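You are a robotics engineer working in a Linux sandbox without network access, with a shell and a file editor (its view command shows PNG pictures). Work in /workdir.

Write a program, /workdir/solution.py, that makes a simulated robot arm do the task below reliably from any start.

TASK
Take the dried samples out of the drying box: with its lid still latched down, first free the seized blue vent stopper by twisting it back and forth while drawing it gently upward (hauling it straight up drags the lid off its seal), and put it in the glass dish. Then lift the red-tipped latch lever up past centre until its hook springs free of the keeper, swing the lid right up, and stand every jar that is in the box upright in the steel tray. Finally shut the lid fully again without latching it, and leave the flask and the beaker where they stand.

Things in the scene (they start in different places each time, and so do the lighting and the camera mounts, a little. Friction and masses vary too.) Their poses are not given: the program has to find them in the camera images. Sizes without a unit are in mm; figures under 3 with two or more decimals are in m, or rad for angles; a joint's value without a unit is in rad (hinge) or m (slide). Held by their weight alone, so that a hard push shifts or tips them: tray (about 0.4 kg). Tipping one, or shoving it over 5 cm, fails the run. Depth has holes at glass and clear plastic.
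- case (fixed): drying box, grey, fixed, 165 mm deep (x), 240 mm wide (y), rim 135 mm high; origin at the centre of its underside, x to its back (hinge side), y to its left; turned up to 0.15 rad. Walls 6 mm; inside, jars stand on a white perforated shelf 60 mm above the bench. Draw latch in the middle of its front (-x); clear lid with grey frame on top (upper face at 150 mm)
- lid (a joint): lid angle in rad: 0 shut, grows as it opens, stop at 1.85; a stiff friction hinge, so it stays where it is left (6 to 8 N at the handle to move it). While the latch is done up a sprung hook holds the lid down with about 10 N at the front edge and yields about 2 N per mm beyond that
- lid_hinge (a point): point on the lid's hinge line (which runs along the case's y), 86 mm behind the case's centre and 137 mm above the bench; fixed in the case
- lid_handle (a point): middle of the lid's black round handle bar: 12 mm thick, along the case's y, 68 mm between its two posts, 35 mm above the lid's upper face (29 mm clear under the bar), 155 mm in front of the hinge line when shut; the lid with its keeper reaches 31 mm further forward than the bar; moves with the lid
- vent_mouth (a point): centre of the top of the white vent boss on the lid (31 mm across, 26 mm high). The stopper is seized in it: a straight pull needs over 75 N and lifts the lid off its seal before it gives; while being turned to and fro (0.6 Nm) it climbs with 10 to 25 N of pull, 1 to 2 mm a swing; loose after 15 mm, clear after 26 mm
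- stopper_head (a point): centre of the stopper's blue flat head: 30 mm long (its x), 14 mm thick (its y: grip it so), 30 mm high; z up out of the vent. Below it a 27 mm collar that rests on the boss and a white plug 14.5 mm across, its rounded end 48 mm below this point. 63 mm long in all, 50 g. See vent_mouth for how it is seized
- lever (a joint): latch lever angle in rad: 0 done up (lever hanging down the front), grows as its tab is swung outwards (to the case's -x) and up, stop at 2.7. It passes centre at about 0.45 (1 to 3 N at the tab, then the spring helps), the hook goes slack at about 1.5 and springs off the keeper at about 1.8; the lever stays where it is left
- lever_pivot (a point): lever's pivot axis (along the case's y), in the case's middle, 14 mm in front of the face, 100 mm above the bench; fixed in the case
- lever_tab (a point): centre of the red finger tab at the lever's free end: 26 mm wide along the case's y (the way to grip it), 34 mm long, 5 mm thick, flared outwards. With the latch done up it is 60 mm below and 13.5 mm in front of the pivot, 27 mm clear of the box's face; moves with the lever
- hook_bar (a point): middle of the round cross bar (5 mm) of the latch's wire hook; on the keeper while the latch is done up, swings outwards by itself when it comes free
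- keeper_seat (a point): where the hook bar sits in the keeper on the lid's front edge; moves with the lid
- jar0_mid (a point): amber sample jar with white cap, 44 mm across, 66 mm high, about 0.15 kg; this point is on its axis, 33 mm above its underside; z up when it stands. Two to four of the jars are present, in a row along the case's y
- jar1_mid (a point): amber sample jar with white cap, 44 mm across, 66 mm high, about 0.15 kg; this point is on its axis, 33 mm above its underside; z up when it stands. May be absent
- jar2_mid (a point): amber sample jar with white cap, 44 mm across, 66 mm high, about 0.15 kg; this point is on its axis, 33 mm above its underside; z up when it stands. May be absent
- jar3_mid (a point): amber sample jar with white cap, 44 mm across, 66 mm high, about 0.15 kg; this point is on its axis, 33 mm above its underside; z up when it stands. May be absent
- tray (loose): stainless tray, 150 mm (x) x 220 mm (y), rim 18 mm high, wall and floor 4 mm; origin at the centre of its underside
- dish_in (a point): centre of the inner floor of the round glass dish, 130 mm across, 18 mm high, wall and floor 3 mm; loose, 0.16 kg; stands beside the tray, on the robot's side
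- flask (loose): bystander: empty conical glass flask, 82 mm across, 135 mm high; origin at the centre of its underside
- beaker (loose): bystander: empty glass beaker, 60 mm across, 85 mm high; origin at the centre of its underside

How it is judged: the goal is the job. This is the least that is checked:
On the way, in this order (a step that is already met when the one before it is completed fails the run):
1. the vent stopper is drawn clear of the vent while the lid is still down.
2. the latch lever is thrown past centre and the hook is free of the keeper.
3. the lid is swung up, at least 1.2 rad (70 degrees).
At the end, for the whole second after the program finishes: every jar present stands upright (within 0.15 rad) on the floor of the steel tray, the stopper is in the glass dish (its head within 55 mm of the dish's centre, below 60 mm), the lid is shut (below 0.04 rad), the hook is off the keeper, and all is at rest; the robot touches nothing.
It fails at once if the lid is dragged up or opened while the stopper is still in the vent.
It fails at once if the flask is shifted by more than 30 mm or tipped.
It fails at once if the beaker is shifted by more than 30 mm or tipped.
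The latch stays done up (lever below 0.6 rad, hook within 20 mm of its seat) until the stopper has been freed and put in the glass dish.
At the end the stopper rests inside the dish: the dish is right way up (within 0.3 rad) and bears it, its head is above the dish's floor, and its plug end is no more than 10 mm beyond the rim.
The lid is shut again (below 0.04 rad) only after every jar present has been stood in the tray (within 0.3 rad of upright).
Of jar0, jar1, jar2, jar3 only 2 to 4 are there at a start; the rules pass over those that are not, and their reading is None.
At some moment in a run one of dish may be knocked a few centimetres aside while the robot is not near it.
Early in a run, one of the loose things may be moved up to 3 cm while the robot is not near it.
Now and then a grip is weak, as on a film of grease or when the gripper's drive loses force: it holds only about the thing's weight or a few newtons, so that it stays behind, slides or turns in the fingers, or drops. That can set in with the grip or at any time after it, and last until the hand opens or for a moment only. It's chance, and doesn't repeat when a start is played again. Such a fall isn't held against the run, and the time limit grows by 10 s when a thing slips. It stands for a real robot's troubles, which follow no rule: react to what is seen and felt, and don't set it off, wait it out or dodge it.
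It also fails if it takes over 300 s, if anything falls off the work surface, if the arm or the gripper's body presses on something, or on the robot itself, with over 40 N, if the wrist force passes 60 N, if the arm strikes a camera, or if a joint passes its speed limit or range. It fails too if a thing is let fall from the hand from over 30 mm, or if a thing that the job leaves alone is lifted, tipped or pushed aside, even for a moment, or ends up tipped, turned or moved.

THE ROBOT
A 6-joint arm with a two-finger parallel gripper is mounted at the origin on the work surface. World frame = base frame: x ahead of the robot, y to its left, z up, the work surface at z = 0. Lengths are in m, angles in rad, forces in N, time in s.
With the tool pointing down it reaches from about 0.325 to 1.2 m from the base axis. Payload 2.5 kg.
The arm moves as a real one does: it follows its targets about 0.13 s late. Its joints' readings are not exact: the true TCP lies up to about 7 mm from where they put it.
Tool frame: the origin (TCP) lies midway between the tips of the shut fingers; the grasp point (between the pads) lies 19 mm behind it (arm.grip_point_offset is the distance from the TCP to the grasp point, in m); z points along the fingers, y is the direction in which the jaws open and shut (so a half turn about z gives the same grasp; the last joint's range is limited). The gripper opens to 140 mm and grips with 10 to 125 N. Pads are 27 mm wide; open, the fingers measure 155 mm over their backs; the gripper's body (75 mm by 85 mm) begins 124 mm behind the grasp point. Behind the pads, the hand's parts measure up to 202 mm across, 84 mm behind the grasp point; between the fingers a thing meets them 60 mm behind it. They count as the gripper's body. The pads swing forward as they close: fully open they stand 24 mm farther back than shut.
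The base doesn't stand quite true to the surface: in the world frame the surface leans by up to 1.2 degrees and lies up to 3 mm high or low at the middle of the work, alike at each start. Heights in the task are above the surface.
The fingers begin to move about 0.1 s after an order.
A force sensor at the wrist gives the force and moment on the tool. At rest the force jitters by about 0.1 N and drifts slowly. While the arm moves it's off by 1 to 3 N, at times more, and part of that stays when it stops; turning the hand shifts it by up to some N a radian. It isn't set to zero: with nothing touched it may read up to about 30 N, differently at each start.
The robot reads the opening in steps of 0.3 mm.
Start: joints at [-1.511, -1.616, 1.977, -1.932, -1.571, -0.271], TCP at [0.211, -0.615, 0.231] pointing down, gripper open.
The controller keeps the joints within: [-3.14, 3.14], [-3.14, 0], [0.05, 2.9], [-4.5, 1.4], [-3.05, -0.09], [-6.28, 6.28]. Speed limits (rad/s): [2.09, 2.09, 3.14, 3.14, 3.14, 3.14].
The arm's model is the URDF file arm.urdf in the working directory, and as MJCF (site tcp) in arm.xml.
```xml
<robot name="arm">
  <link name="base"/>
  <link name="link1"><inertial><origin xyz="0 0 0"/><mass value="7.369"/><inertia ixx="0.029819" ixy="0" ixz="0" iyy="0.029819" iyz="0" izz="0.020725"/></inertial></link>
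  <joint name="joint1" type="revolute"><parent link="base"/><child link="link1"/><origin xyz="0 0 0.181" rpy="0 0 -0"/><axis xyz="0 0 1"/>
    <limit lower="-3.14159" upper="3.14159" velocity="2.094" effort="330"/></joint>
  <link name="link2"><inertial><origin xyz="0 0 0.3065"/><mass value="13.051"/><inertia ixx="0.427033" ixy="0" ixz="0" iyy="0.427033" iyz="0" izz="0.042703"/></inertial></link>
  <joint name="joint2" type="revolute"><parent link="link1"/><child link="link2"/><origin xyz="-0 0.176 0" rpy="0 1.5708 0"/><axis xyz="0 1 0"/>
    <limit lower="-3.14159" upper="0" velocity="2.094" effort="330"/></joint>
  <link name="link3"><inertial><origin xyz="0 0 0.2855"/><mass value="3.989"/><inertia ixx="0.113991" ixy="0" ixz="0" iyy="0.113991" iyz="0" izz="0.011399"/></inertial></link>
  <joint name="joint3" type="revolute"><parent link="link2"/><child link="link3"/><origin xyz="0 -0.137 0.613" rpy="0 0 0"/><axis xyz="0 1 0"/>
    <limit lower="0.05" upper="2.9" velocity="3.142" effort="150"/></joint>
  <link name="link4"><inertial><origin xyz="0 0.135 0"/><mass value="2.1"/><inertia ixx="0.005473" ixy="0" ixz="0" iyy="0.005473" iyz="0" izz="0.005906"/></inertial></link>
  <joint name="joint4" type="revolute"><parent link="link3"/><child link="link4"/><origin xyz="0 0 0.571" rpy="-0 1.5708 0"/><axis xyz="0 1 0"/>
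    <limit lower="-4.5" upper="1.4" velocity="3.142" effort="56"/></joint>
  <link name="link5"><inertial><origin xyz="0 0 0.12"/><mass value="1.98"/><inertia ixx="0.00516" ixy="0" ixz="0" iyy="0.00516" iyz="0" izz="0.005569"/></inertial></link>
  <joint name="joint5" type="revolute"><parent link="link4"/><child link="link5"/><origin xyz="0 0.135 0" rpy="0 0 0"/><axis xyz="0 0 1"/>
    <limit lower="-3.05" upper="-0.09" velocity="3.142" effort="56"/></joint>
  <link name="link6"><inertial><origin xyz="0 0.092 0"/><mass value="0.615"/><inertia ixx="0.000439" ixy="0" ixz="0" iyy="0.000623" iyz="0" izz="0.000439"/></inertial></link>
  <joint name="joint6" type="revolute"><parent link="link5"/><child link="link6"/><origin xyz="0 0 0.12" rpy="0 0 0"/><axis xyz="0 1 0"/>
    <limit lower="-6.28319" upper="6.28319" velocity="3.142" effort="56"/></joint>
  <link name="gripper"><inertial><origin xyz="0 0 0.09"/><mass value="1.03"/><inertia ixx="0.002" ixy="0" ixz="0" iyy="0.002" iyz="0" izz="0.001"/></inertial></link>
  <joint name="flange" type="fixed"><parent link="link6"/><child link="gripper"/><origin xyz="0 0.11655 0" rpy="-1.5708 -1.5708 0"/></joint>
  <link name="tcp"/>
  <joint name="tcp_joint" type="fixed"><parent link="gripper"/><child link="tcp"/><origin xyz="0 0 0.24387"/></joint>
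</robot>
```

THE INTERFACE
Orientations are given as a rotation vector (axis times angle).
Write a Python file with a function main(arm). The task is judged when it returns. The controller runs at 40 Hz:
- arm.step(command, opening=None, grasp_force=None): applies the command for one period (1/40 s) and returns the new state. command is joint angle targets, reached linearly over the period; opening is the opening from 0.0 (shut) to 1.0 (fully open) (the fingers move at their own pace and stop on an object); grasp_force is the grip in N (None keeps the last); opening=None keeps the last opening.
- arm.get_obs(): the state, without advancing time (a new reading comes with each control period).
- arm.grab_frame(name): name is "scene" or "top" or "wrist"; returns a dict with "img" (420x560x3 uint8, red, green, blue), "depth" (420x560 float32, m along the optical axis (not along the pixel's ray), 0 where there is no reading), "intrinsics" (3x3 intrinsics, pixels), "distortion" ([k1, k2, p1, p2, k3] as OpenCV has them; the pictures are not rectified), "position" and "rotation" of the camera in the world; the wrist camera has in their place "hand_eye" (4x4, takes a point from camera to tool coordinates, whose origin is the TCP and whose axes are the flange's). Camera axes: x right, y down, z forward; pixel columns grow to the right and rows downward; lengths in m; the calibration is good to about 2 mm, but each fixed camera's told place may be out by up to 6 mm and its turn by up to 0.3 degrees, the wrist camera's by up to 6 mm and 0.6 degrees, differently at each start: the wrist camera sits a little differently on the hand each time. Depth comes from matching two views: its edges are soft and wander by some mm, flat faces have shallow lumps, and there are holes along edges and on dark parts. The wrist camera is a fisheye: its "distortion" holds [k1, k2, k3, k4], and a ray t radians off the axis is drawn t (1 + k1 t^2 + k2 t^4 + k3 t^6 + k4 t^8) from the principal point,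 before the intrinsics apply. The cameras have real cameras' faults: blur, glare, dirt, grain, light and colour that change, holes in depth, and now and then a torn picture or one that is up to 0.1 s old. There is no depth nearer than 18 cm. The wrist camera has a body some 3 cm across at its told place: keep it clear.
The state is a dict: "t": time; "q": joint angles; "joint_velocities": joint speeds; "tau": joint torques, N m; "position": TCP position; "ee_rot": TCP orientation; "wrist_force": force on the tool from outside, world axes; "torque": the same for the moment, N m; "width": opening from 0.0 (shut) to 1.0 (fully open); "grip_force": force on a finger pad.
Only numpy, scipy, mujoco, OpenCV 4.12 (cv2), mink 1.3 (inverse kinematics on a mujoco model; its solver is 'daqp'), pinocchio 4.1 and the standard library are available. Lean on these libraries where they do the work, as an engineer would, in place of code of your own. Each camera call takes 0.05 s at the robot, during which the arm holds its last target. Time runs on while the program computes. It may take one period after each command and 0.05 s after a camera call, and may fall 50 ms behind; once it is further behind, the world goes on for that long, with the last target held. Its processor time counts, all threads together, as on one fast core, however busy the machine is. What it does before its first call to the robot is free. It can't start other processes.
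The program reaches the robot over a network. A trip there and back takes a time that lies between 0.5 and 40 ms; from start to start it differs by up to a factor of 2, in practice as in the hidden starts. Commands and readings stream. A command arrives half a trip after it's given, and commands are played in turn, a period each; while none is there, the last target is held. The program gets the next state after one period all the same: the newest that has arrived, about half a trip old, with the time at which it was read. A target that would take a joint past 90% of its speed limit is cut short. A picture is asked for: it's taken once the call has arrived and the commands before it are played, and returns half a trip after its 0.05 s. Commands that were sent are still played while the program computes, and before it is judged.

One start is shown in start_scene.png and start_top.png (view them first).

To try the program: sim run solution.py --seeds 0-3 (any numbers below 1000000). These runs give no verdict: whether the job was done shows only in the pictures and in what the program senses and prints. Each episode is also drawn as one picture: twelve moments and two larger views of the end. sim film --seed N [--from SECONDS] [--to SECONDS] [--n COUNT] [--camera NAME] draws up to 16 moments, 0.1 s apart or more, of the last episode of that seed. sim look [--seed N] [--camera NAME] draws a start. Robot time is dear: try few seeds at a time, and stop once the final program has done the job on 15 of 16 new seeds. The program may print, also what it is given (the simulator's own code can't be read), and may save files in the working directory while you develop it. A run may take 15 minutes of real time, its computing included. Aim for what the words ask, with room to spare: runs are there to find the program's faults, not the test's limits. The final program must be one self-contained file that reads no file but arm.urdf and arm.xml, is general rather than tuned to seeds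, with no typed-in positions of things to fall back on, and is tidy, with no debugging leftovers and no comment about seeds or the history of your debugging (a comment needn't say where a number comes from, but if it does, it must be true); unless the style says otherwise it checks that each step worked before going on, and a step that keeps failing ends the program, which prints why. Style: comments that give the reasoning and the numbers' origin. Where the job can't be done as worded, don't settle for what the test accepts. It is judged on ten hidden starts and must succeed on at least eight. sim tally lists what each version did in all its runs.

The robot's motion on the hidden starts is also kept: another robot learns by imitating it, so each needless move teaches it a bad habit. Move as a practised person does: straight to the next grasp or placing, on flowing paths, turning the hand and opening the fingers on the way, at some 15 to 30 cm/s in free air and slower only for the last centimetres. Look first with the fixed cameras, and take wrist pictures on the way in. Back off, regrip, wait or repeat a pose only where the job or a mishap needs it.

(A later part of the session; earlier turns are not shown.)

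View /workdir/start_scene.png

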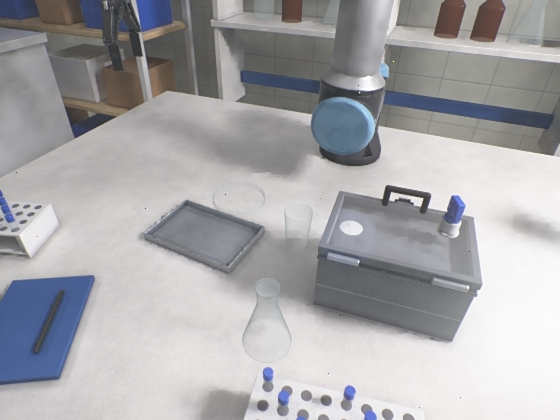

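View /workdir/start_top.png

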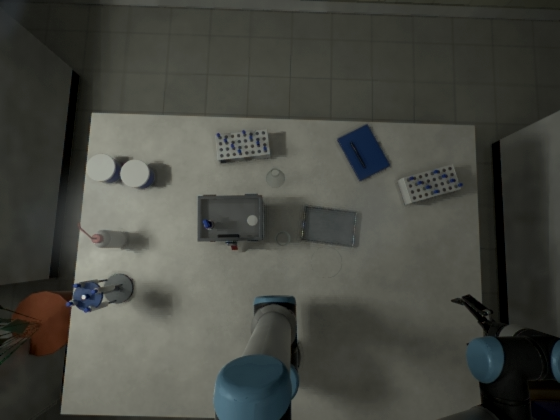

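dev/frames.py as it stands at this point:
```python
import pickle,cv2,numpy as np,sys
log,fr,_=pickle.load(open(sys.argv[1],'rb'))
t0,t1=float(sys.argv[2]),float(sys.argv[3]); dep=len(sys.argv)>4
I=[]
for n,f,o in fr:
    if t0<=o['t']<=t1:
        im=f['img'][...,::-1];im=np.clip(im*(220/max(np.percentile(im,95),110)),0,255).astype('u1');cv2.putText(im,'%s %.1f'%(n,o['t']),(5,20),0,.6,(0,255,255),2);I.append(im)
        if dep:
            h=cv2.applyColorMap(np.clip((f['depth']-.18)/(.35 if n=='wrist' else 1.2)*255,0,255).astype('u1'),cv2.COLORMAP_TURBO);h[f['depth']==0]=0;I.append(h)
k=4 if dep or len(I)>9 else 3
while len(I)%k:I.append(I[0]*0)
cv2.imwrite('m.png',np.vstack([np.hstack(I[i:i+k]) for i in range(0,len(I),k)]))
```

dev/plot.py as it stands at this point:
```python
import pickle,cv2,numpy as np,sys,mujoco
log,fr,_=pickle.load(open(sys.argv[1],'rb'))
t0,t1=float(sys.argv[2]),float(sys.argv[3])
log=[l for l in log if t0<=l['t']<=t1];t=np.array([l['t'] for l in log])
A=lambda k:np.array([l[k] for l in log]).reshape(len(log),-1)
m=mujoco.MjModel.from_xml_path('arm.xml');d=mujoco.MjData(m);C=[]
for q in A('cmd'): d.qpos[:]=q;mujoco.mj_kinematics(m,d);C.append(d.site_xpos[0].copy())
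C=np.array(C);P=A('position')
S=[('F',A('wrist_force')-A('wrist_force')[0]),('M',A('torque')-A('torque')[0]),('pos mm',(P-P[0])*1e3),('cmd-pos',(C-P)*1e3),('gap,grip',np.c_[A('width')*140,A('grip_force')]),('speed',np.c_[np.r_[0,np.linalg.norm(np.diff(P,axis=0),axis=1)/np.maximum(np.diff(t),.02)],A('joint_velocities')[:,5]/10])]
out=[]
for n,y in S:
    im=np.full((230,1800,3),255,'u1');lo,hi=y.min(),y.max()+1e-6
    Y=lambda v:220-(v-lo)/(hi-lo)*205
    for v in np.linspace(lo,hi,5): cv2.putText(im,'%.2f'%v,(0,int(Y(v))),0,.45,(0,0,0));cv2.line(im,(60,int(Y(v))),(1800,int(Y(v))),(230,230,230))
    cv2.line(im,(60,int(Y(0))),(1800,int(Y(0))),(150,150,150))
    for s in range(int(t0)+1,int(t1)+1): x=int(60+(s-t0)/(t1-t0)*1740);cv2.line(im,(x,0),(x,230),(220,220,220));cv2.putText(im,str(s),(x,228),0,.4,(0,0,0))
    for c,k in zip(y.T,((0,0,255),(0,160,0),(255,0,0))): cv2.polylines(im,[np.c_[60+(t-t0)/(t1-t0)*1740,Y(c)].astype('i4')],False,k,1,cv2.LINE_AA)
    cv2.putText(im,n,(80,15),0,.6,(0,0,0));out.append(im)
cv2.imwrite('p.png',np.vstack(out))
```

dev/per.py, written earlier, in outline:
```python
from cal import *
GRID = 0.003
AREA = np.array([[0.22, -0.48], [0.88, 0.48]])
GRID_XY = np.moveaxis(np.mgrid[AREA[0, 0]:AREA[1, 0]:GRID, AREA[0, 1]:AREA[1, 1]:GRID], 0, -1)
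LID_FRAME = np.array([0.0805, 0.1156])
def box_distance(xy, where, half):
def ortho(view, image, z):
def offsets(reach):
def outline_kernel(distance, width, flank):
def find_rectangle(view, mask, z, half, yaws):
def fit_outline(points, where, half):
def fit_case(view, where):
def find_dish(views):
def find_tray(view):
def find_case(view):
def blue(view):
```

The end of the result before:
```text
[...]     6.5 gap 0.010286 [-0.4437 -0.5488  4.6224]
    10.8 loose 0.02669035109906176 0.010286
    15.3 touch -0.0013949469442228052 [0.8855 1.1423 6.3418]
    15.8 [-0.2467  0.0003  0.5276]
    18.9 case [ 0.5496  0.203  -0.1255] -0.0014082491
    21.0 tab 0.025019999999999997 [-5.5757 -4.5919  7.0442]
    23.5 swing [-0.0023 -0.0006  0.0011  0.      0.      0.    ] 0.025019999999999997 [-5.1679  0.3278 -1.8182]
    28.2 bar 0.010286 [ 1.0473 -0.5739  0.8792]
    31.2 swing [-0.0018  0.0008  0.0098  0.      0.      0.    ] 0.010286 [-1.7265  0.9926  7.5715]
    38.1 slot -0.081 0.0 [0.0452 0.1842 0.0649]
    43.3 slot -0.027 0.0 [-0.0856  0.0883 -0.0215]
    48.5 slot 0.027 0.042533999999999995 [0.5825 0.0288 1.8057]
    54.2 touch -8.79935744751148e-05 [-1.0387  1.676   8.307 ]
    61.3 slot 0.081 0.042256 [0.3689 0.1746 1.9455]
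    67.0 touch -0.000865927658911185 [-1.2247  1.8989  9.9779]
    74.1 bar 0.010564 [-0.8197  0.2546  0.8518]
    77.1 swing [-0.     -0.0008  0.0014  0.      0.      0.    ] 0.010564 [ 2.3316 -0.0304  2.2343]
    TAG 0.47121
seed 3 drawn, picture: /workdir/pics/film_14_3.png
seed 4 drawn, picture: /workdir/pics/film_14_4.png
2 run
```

```bash
cd /workdir; cp data/run_0.47121.pkl data/ex3_4.pkl; ls -la data; python dev/frames.py data/ex3_4.pkl 33 90; python dev/plot.py data/ex3_4.pkl 18 32
```

View /workdir/m.png

View /workdir/pics/film_14_3.png

View /workdir/p.png

```text
total 410376
drwxr-xr-x 2 agent agent     4096 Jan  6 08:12 .
drwxr-xr-x 5 agent agent     4096 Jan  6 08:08 ..
-rw-r--r-- 1 agent agent 11528450 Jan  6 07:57 cap0.pkl
-rw-r--r-- 1 agent agent 11528450 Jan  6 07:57 cap1.pkl
-rw-r--r-- 1 agent agent 11528450 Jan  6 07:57 cap2.pkl
-rw-r--r-- 1 agent agent 11528450 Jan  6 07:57 cap3.pkl
-rw-r--r-- 1 agent agent 11528450 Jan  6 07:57 cap4.pkl
-rw-r--r-- 1 agent agent 11528450 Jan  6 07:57 cap5.pkl
-rw-r--r-- 1 agent agent 11528450 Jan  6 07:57 cap6.pkl
-rw-r--r-- 1 agent agent 11528450 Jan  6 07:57 cap7.pkl
-rw-r--r-- 1 agent agent 16723859 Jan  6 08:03 ex1_0.pkl
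-rw-r--r-- 1 agent agent 16655358 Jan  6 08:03 ex1_1.pkl
-rw-r--r-- 1 agent agent 27154516 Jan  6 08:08 ex2_0.pkl
-rw-r--r-- 1 agent agent 27127169 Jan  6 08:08 ex2_1.pkl
-rw-r--r-- 1 agent agent 59455263 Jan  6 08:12 ex3_4.pkl
-rw-r--r-- 1 agent agent 27127169 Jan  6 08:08 run_0.45437.pkl
-rw-r--r-- 1 agent agent 27154516 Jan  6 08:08 run_0.45512.pkl
-rw-r--r-- 1 agent agent 59455263 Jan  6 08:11 run_0.47121.pkl
-rw-r--r-- 1 agent agent 67108864 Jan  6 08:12 run_0.48130.pkl
```

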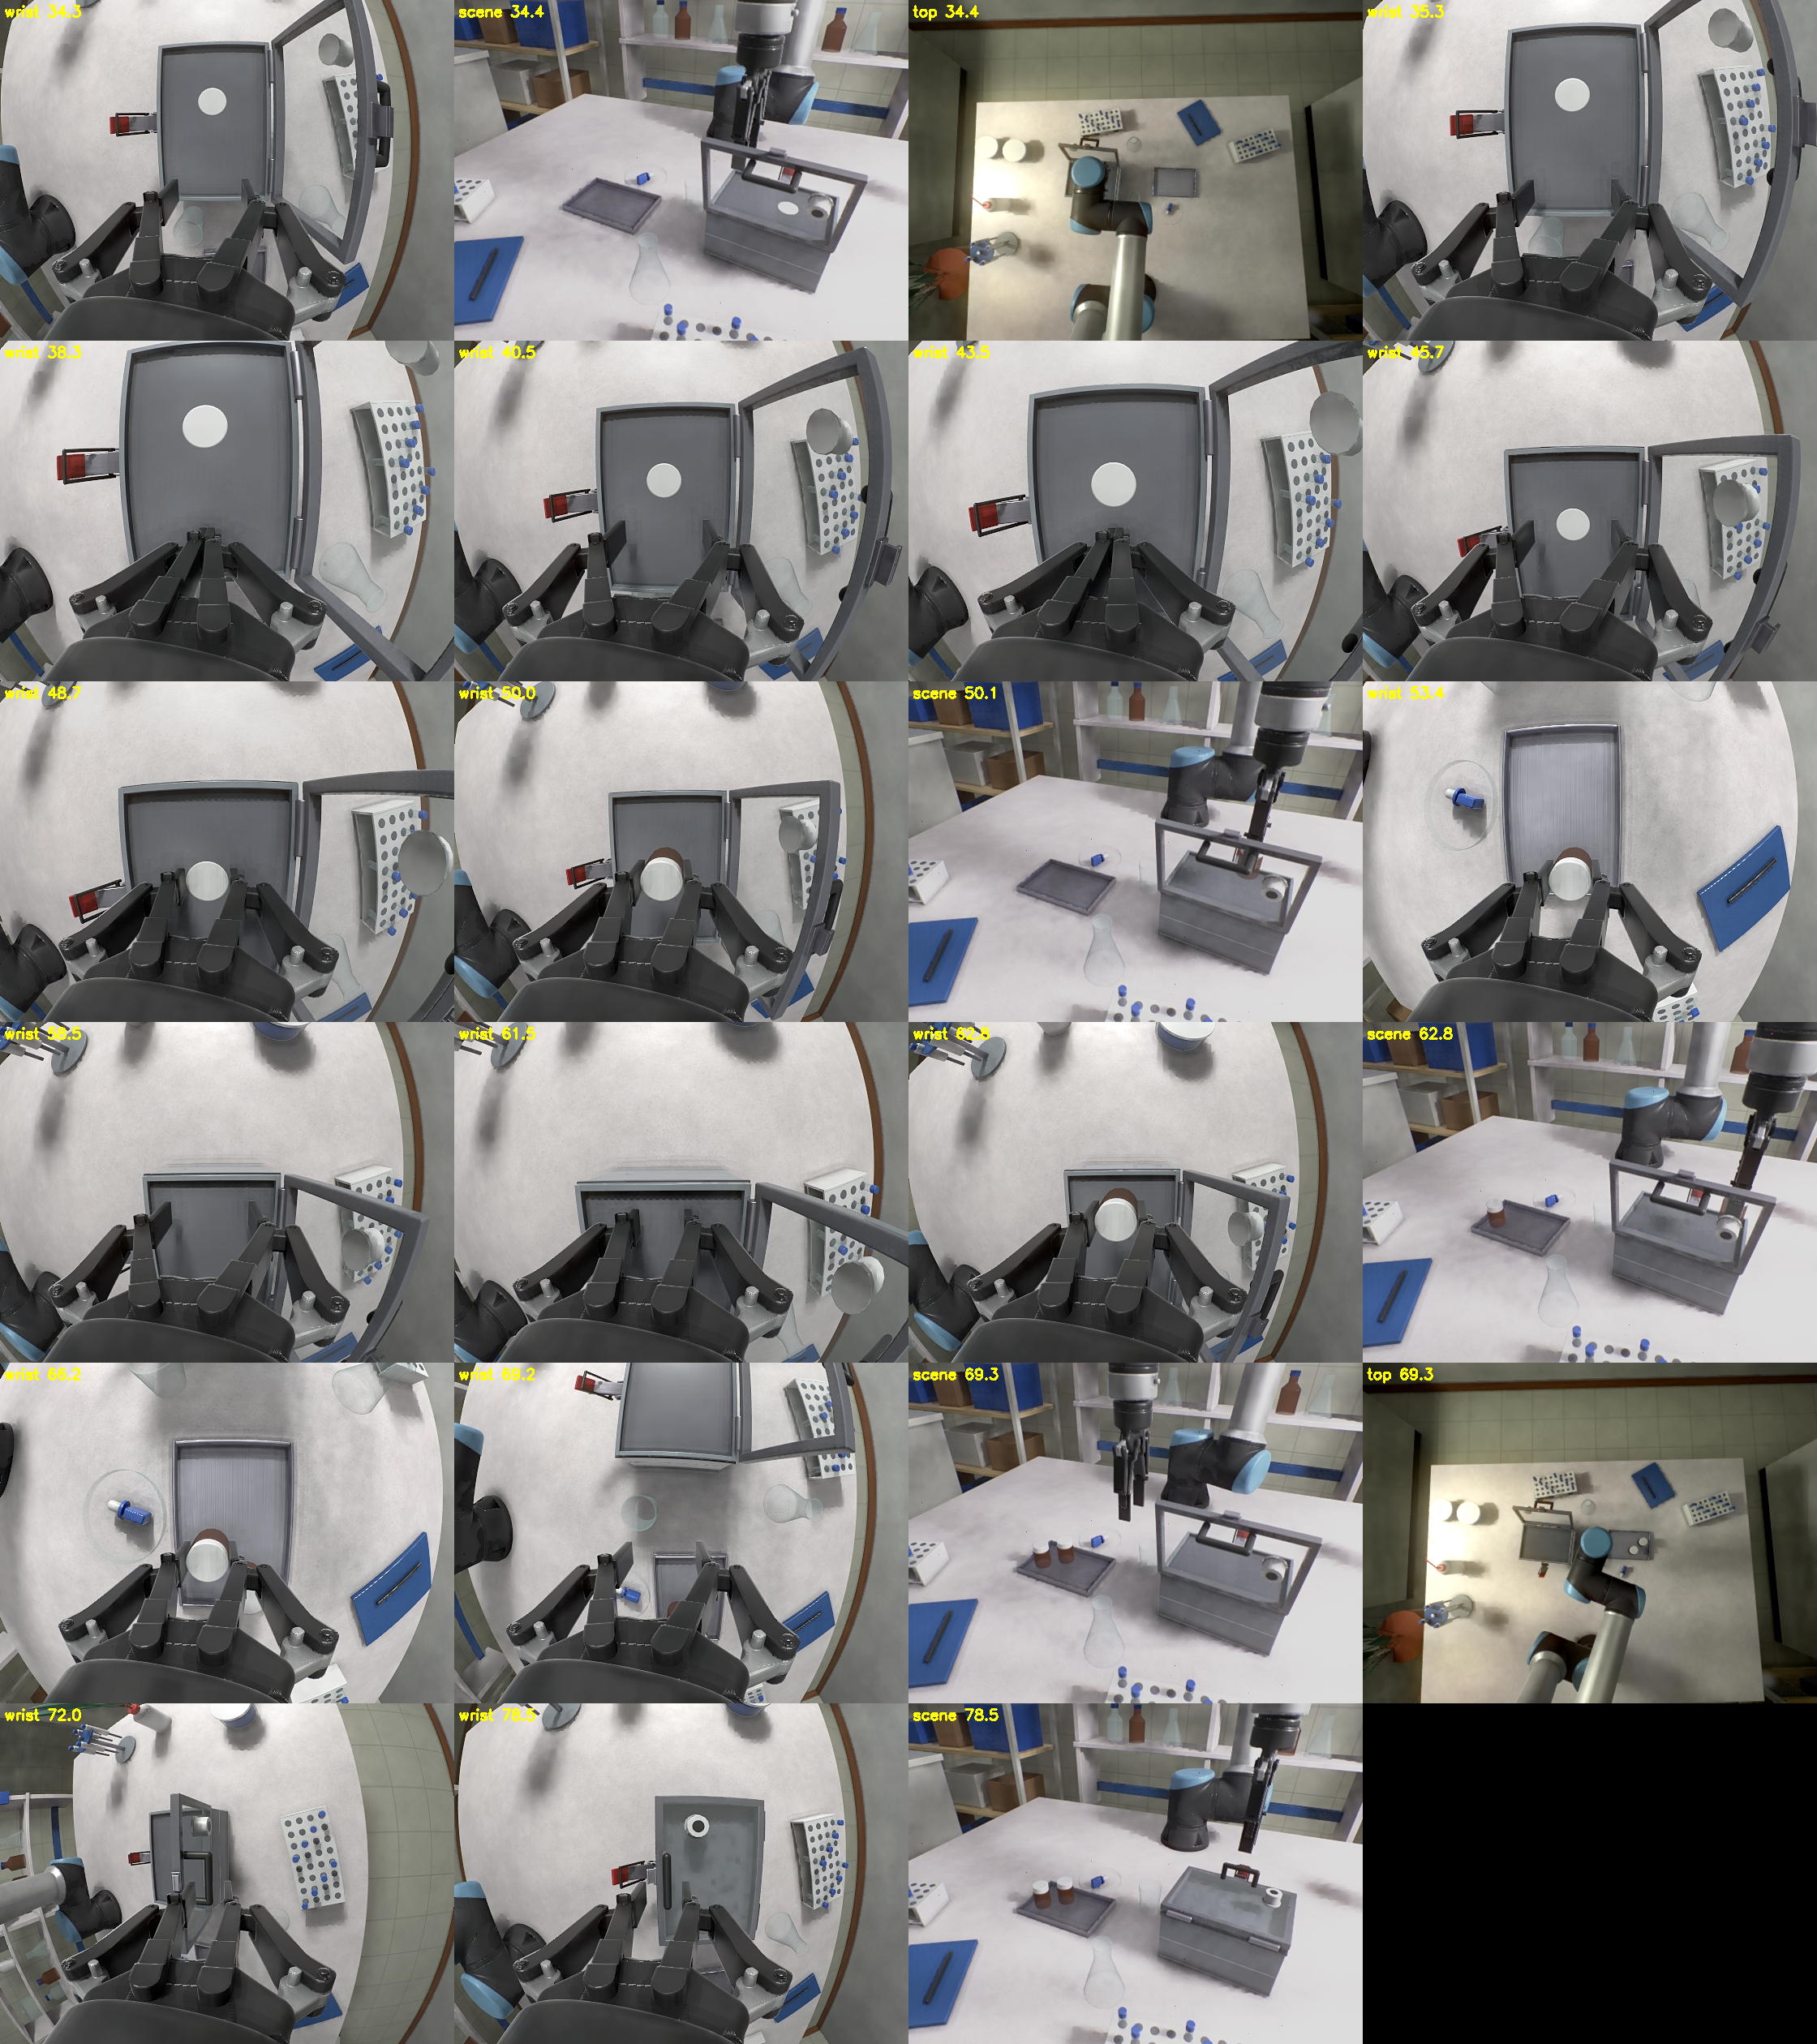

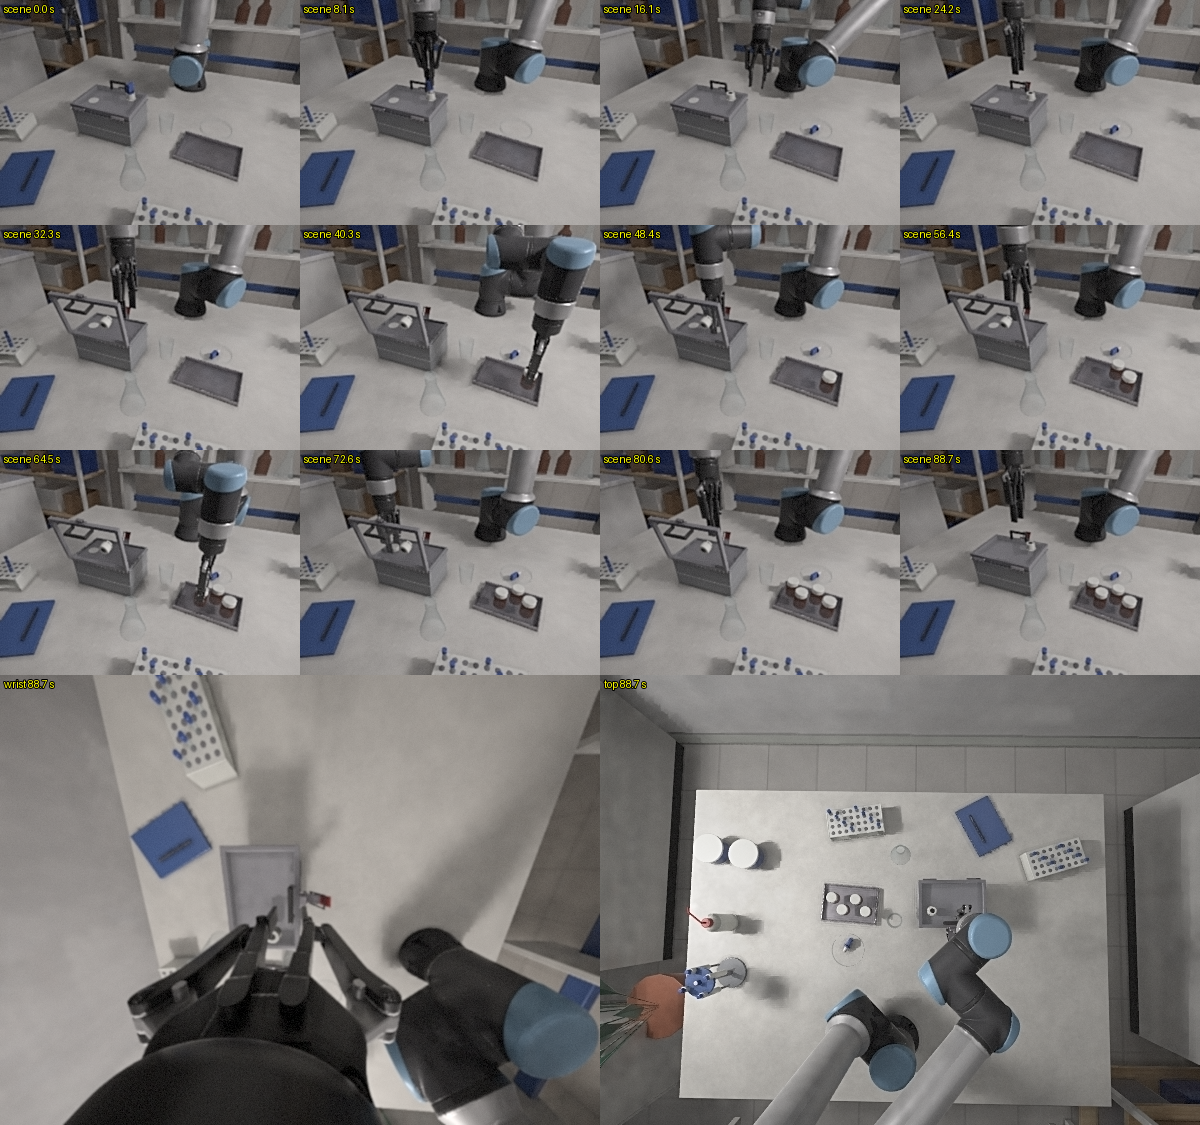

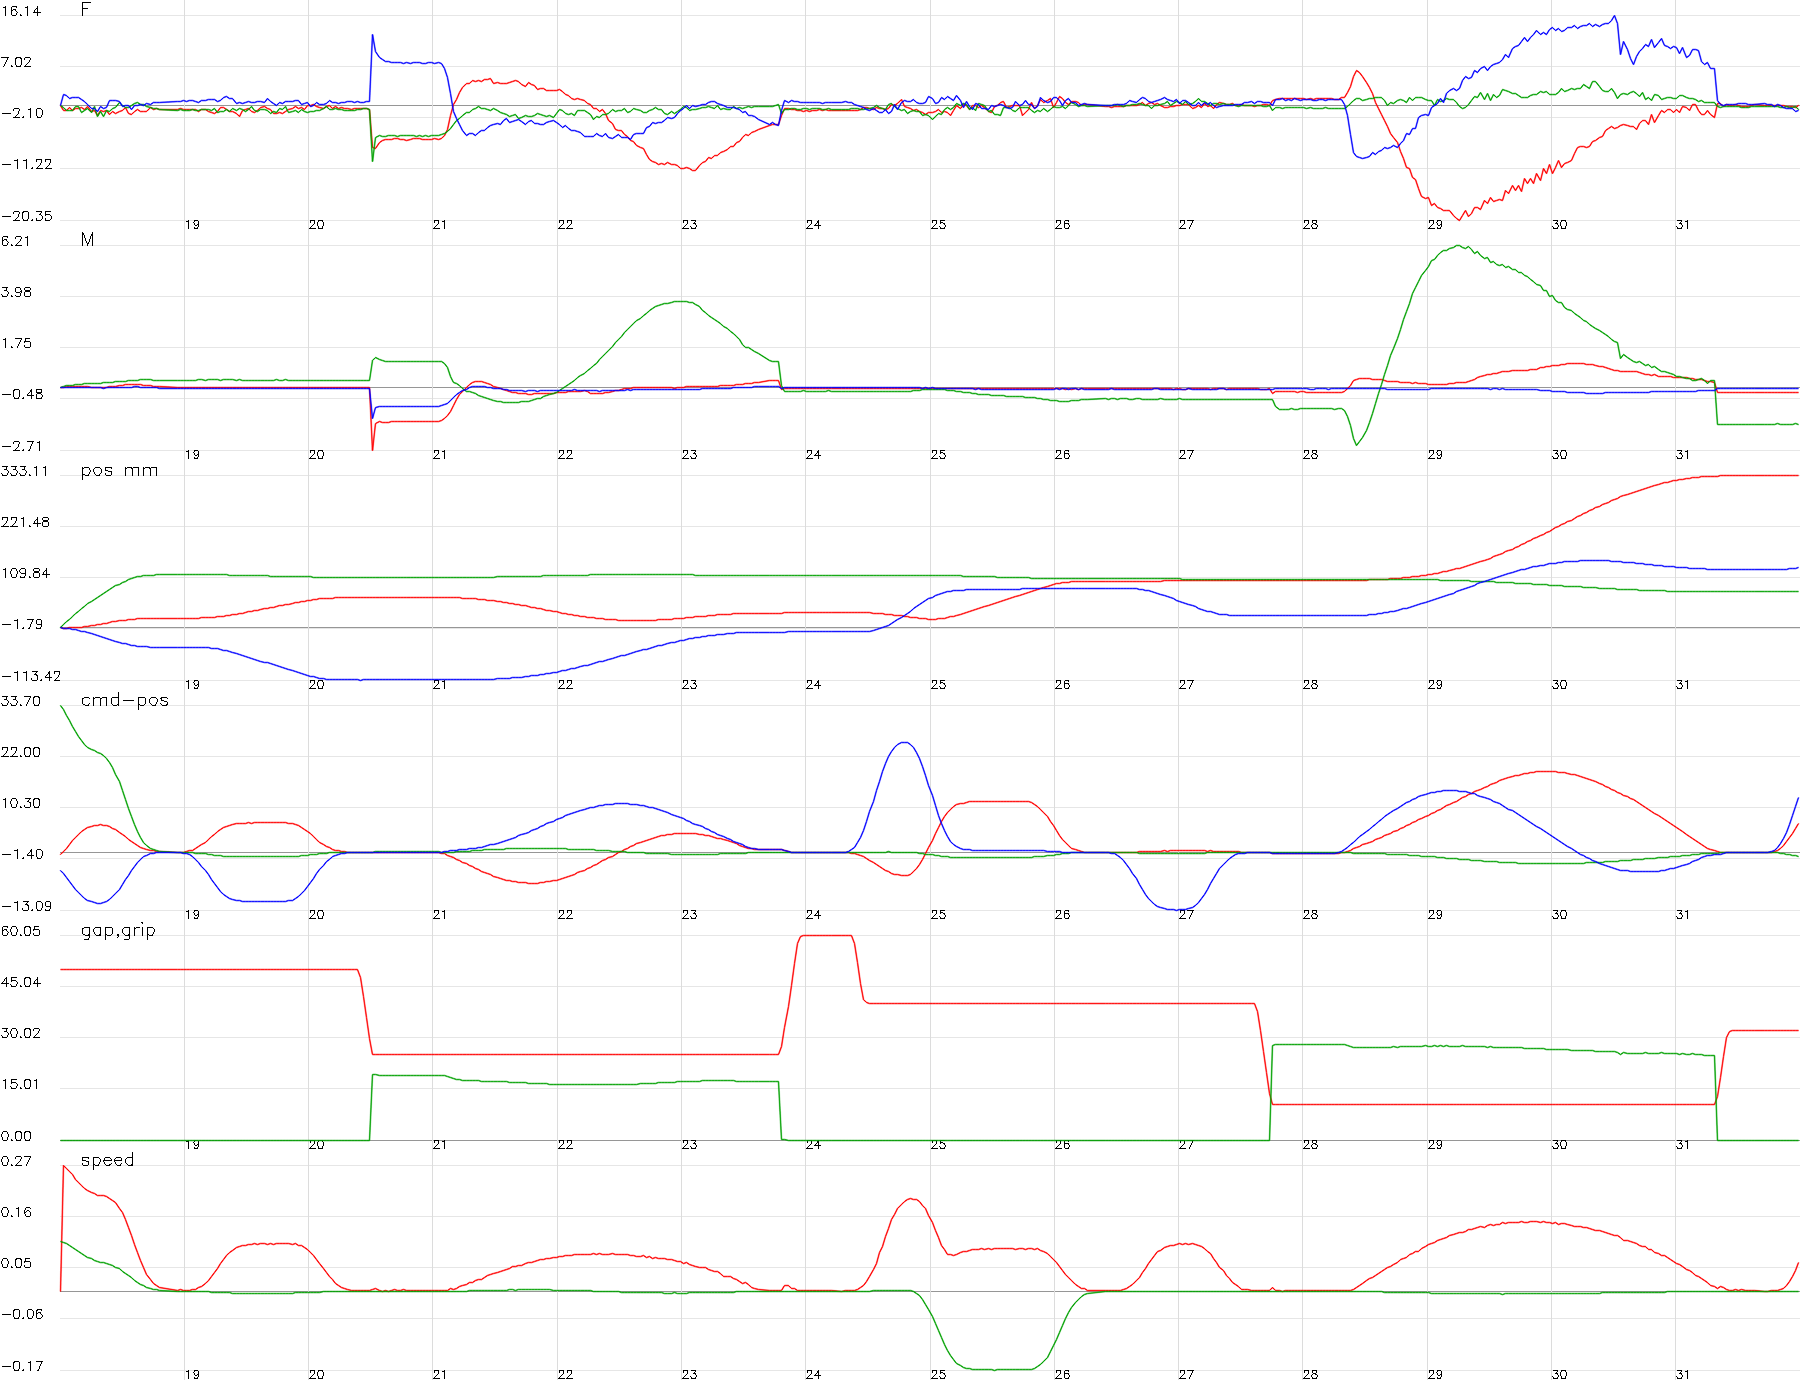

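```bash
cd /workdir; rm data/run_*; python dev/plot.py data/ex2_0.pkl 5.5 11; python -c "
import cv2;cv2.imwrite('p0.png',cv2.imread('p.png')[:690])"; python dev/plot.py data/ex3_4.pkl 5.5 11; python -c "
import cv2,numpy as np;cv2.imwrite('p.png',np.vstack([cv2.imread('p0.png'),cv2.imread('p.png')[:690]]))"
cat > dev/v6.py <<'E'
from per import *
import pickle,v4
np.set_printoptions(precision=4,suppress=True)
for s in range(8):
    o,fr=pickle.load(open(f'data/cap{s}.pkl','rb'))
    T=fixed(fr['top'][0],0)[1];S=fixed(fr['scene'][0],0)[1]
    for v in (T,S):
        w=fit_case(v,find_case(T)[1])[0];C=transform(rot_z(w[2]),[*w[:2],0])
        g=np.moveaxis(np.mgrid[-.04:.04:.001,-.11:.11:.001],0,-1)
        im=sample(v.img.min(2).astype('f4'),v.project(apply(C,np.dstack([g,np.full(g.shape[:2],.126)]))))
        d=np.linalg.norm(np.mgrid[-26:27,-26:27],axis=0);k=(d<19)/(d<19).sum()-((d>21)&(d<26))/((d>21)&(d<26)).sum()
        sc=cv2.filter2D(im,-1,k);print(s,g[np.unravel_index(sc.argmax(),sc.shape)],end=' ')
    print()
log,fr,_=pickle.load(open('data/ex3_4.pkl','rb'));L=Lens(fr[2][1]);he,_=calibrate_wrist(fr[2][1],L,.0128)
out=[]
for n,f,o in fr:
    if n=='wrist' and any(abs(o['t']-t)<.2 for t in(50,53.4,62.8,66.2)):
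        v=View(f,L,he);P=v.points;m=v.valid&(abs(P[...,0])<.04)&(abs(P[...,1])<.018)&(P[...,2]<.0)
        print(o['t'],m.sum(),np.percentile(P[m],[2,50,98],axis=0))
E
python dev/v6.py;python dev/frames.py data/ex3_4.pkl 49 67 d
```

View /workdir/p.png

View /workdir/m.png

```text
0 [ 0.    -0.082] 0 [-0.001 -0.081] 
1 [-0.004 -0.083] 1 [-0.005 -0.083] 
2 [ 0.003 -0.081] 2 [ 0.001 -0.081] 
3 [ 0.003 -0.079] 3 [ 0.001 -0.079] 
4 [0.001 0.028] 4 [-0.002  0.028] 
5 [0.008 0.026] 5 [0.006 0.022] 
6 [-0.008 -0.078] 6 [-0.009 -0.077] 
7 [ 0.006 -0.078] 7 [ 0.006 -0.08 ] 
50.0333 1604 [[-0.0153 -0.0171 -0.0357]
 [ 0.0052 -0.0028 -0.0343]
 [ 0.0189  0.0149 -0.0239]]
53.3833 1604 [[-0.0152 -0.0172 -0.0357]
 [ 0.0052 -0.0027 -0.0343]
 [ 0.019   0.015  -0.0241]]
62.7917 1589 [[-0.0153 -0.0172 -0.0359]
 [ 0.0052 -0.0027 -0.0345]
 [ 0.019   0.0149 -0.0243]]
66.15 1585 [[-0.0151 -0.017  -0.0359]
 [ 0.0053 -0.0028 -0.0345]
 [ 0.019   0.0149 -0.0244]]
```

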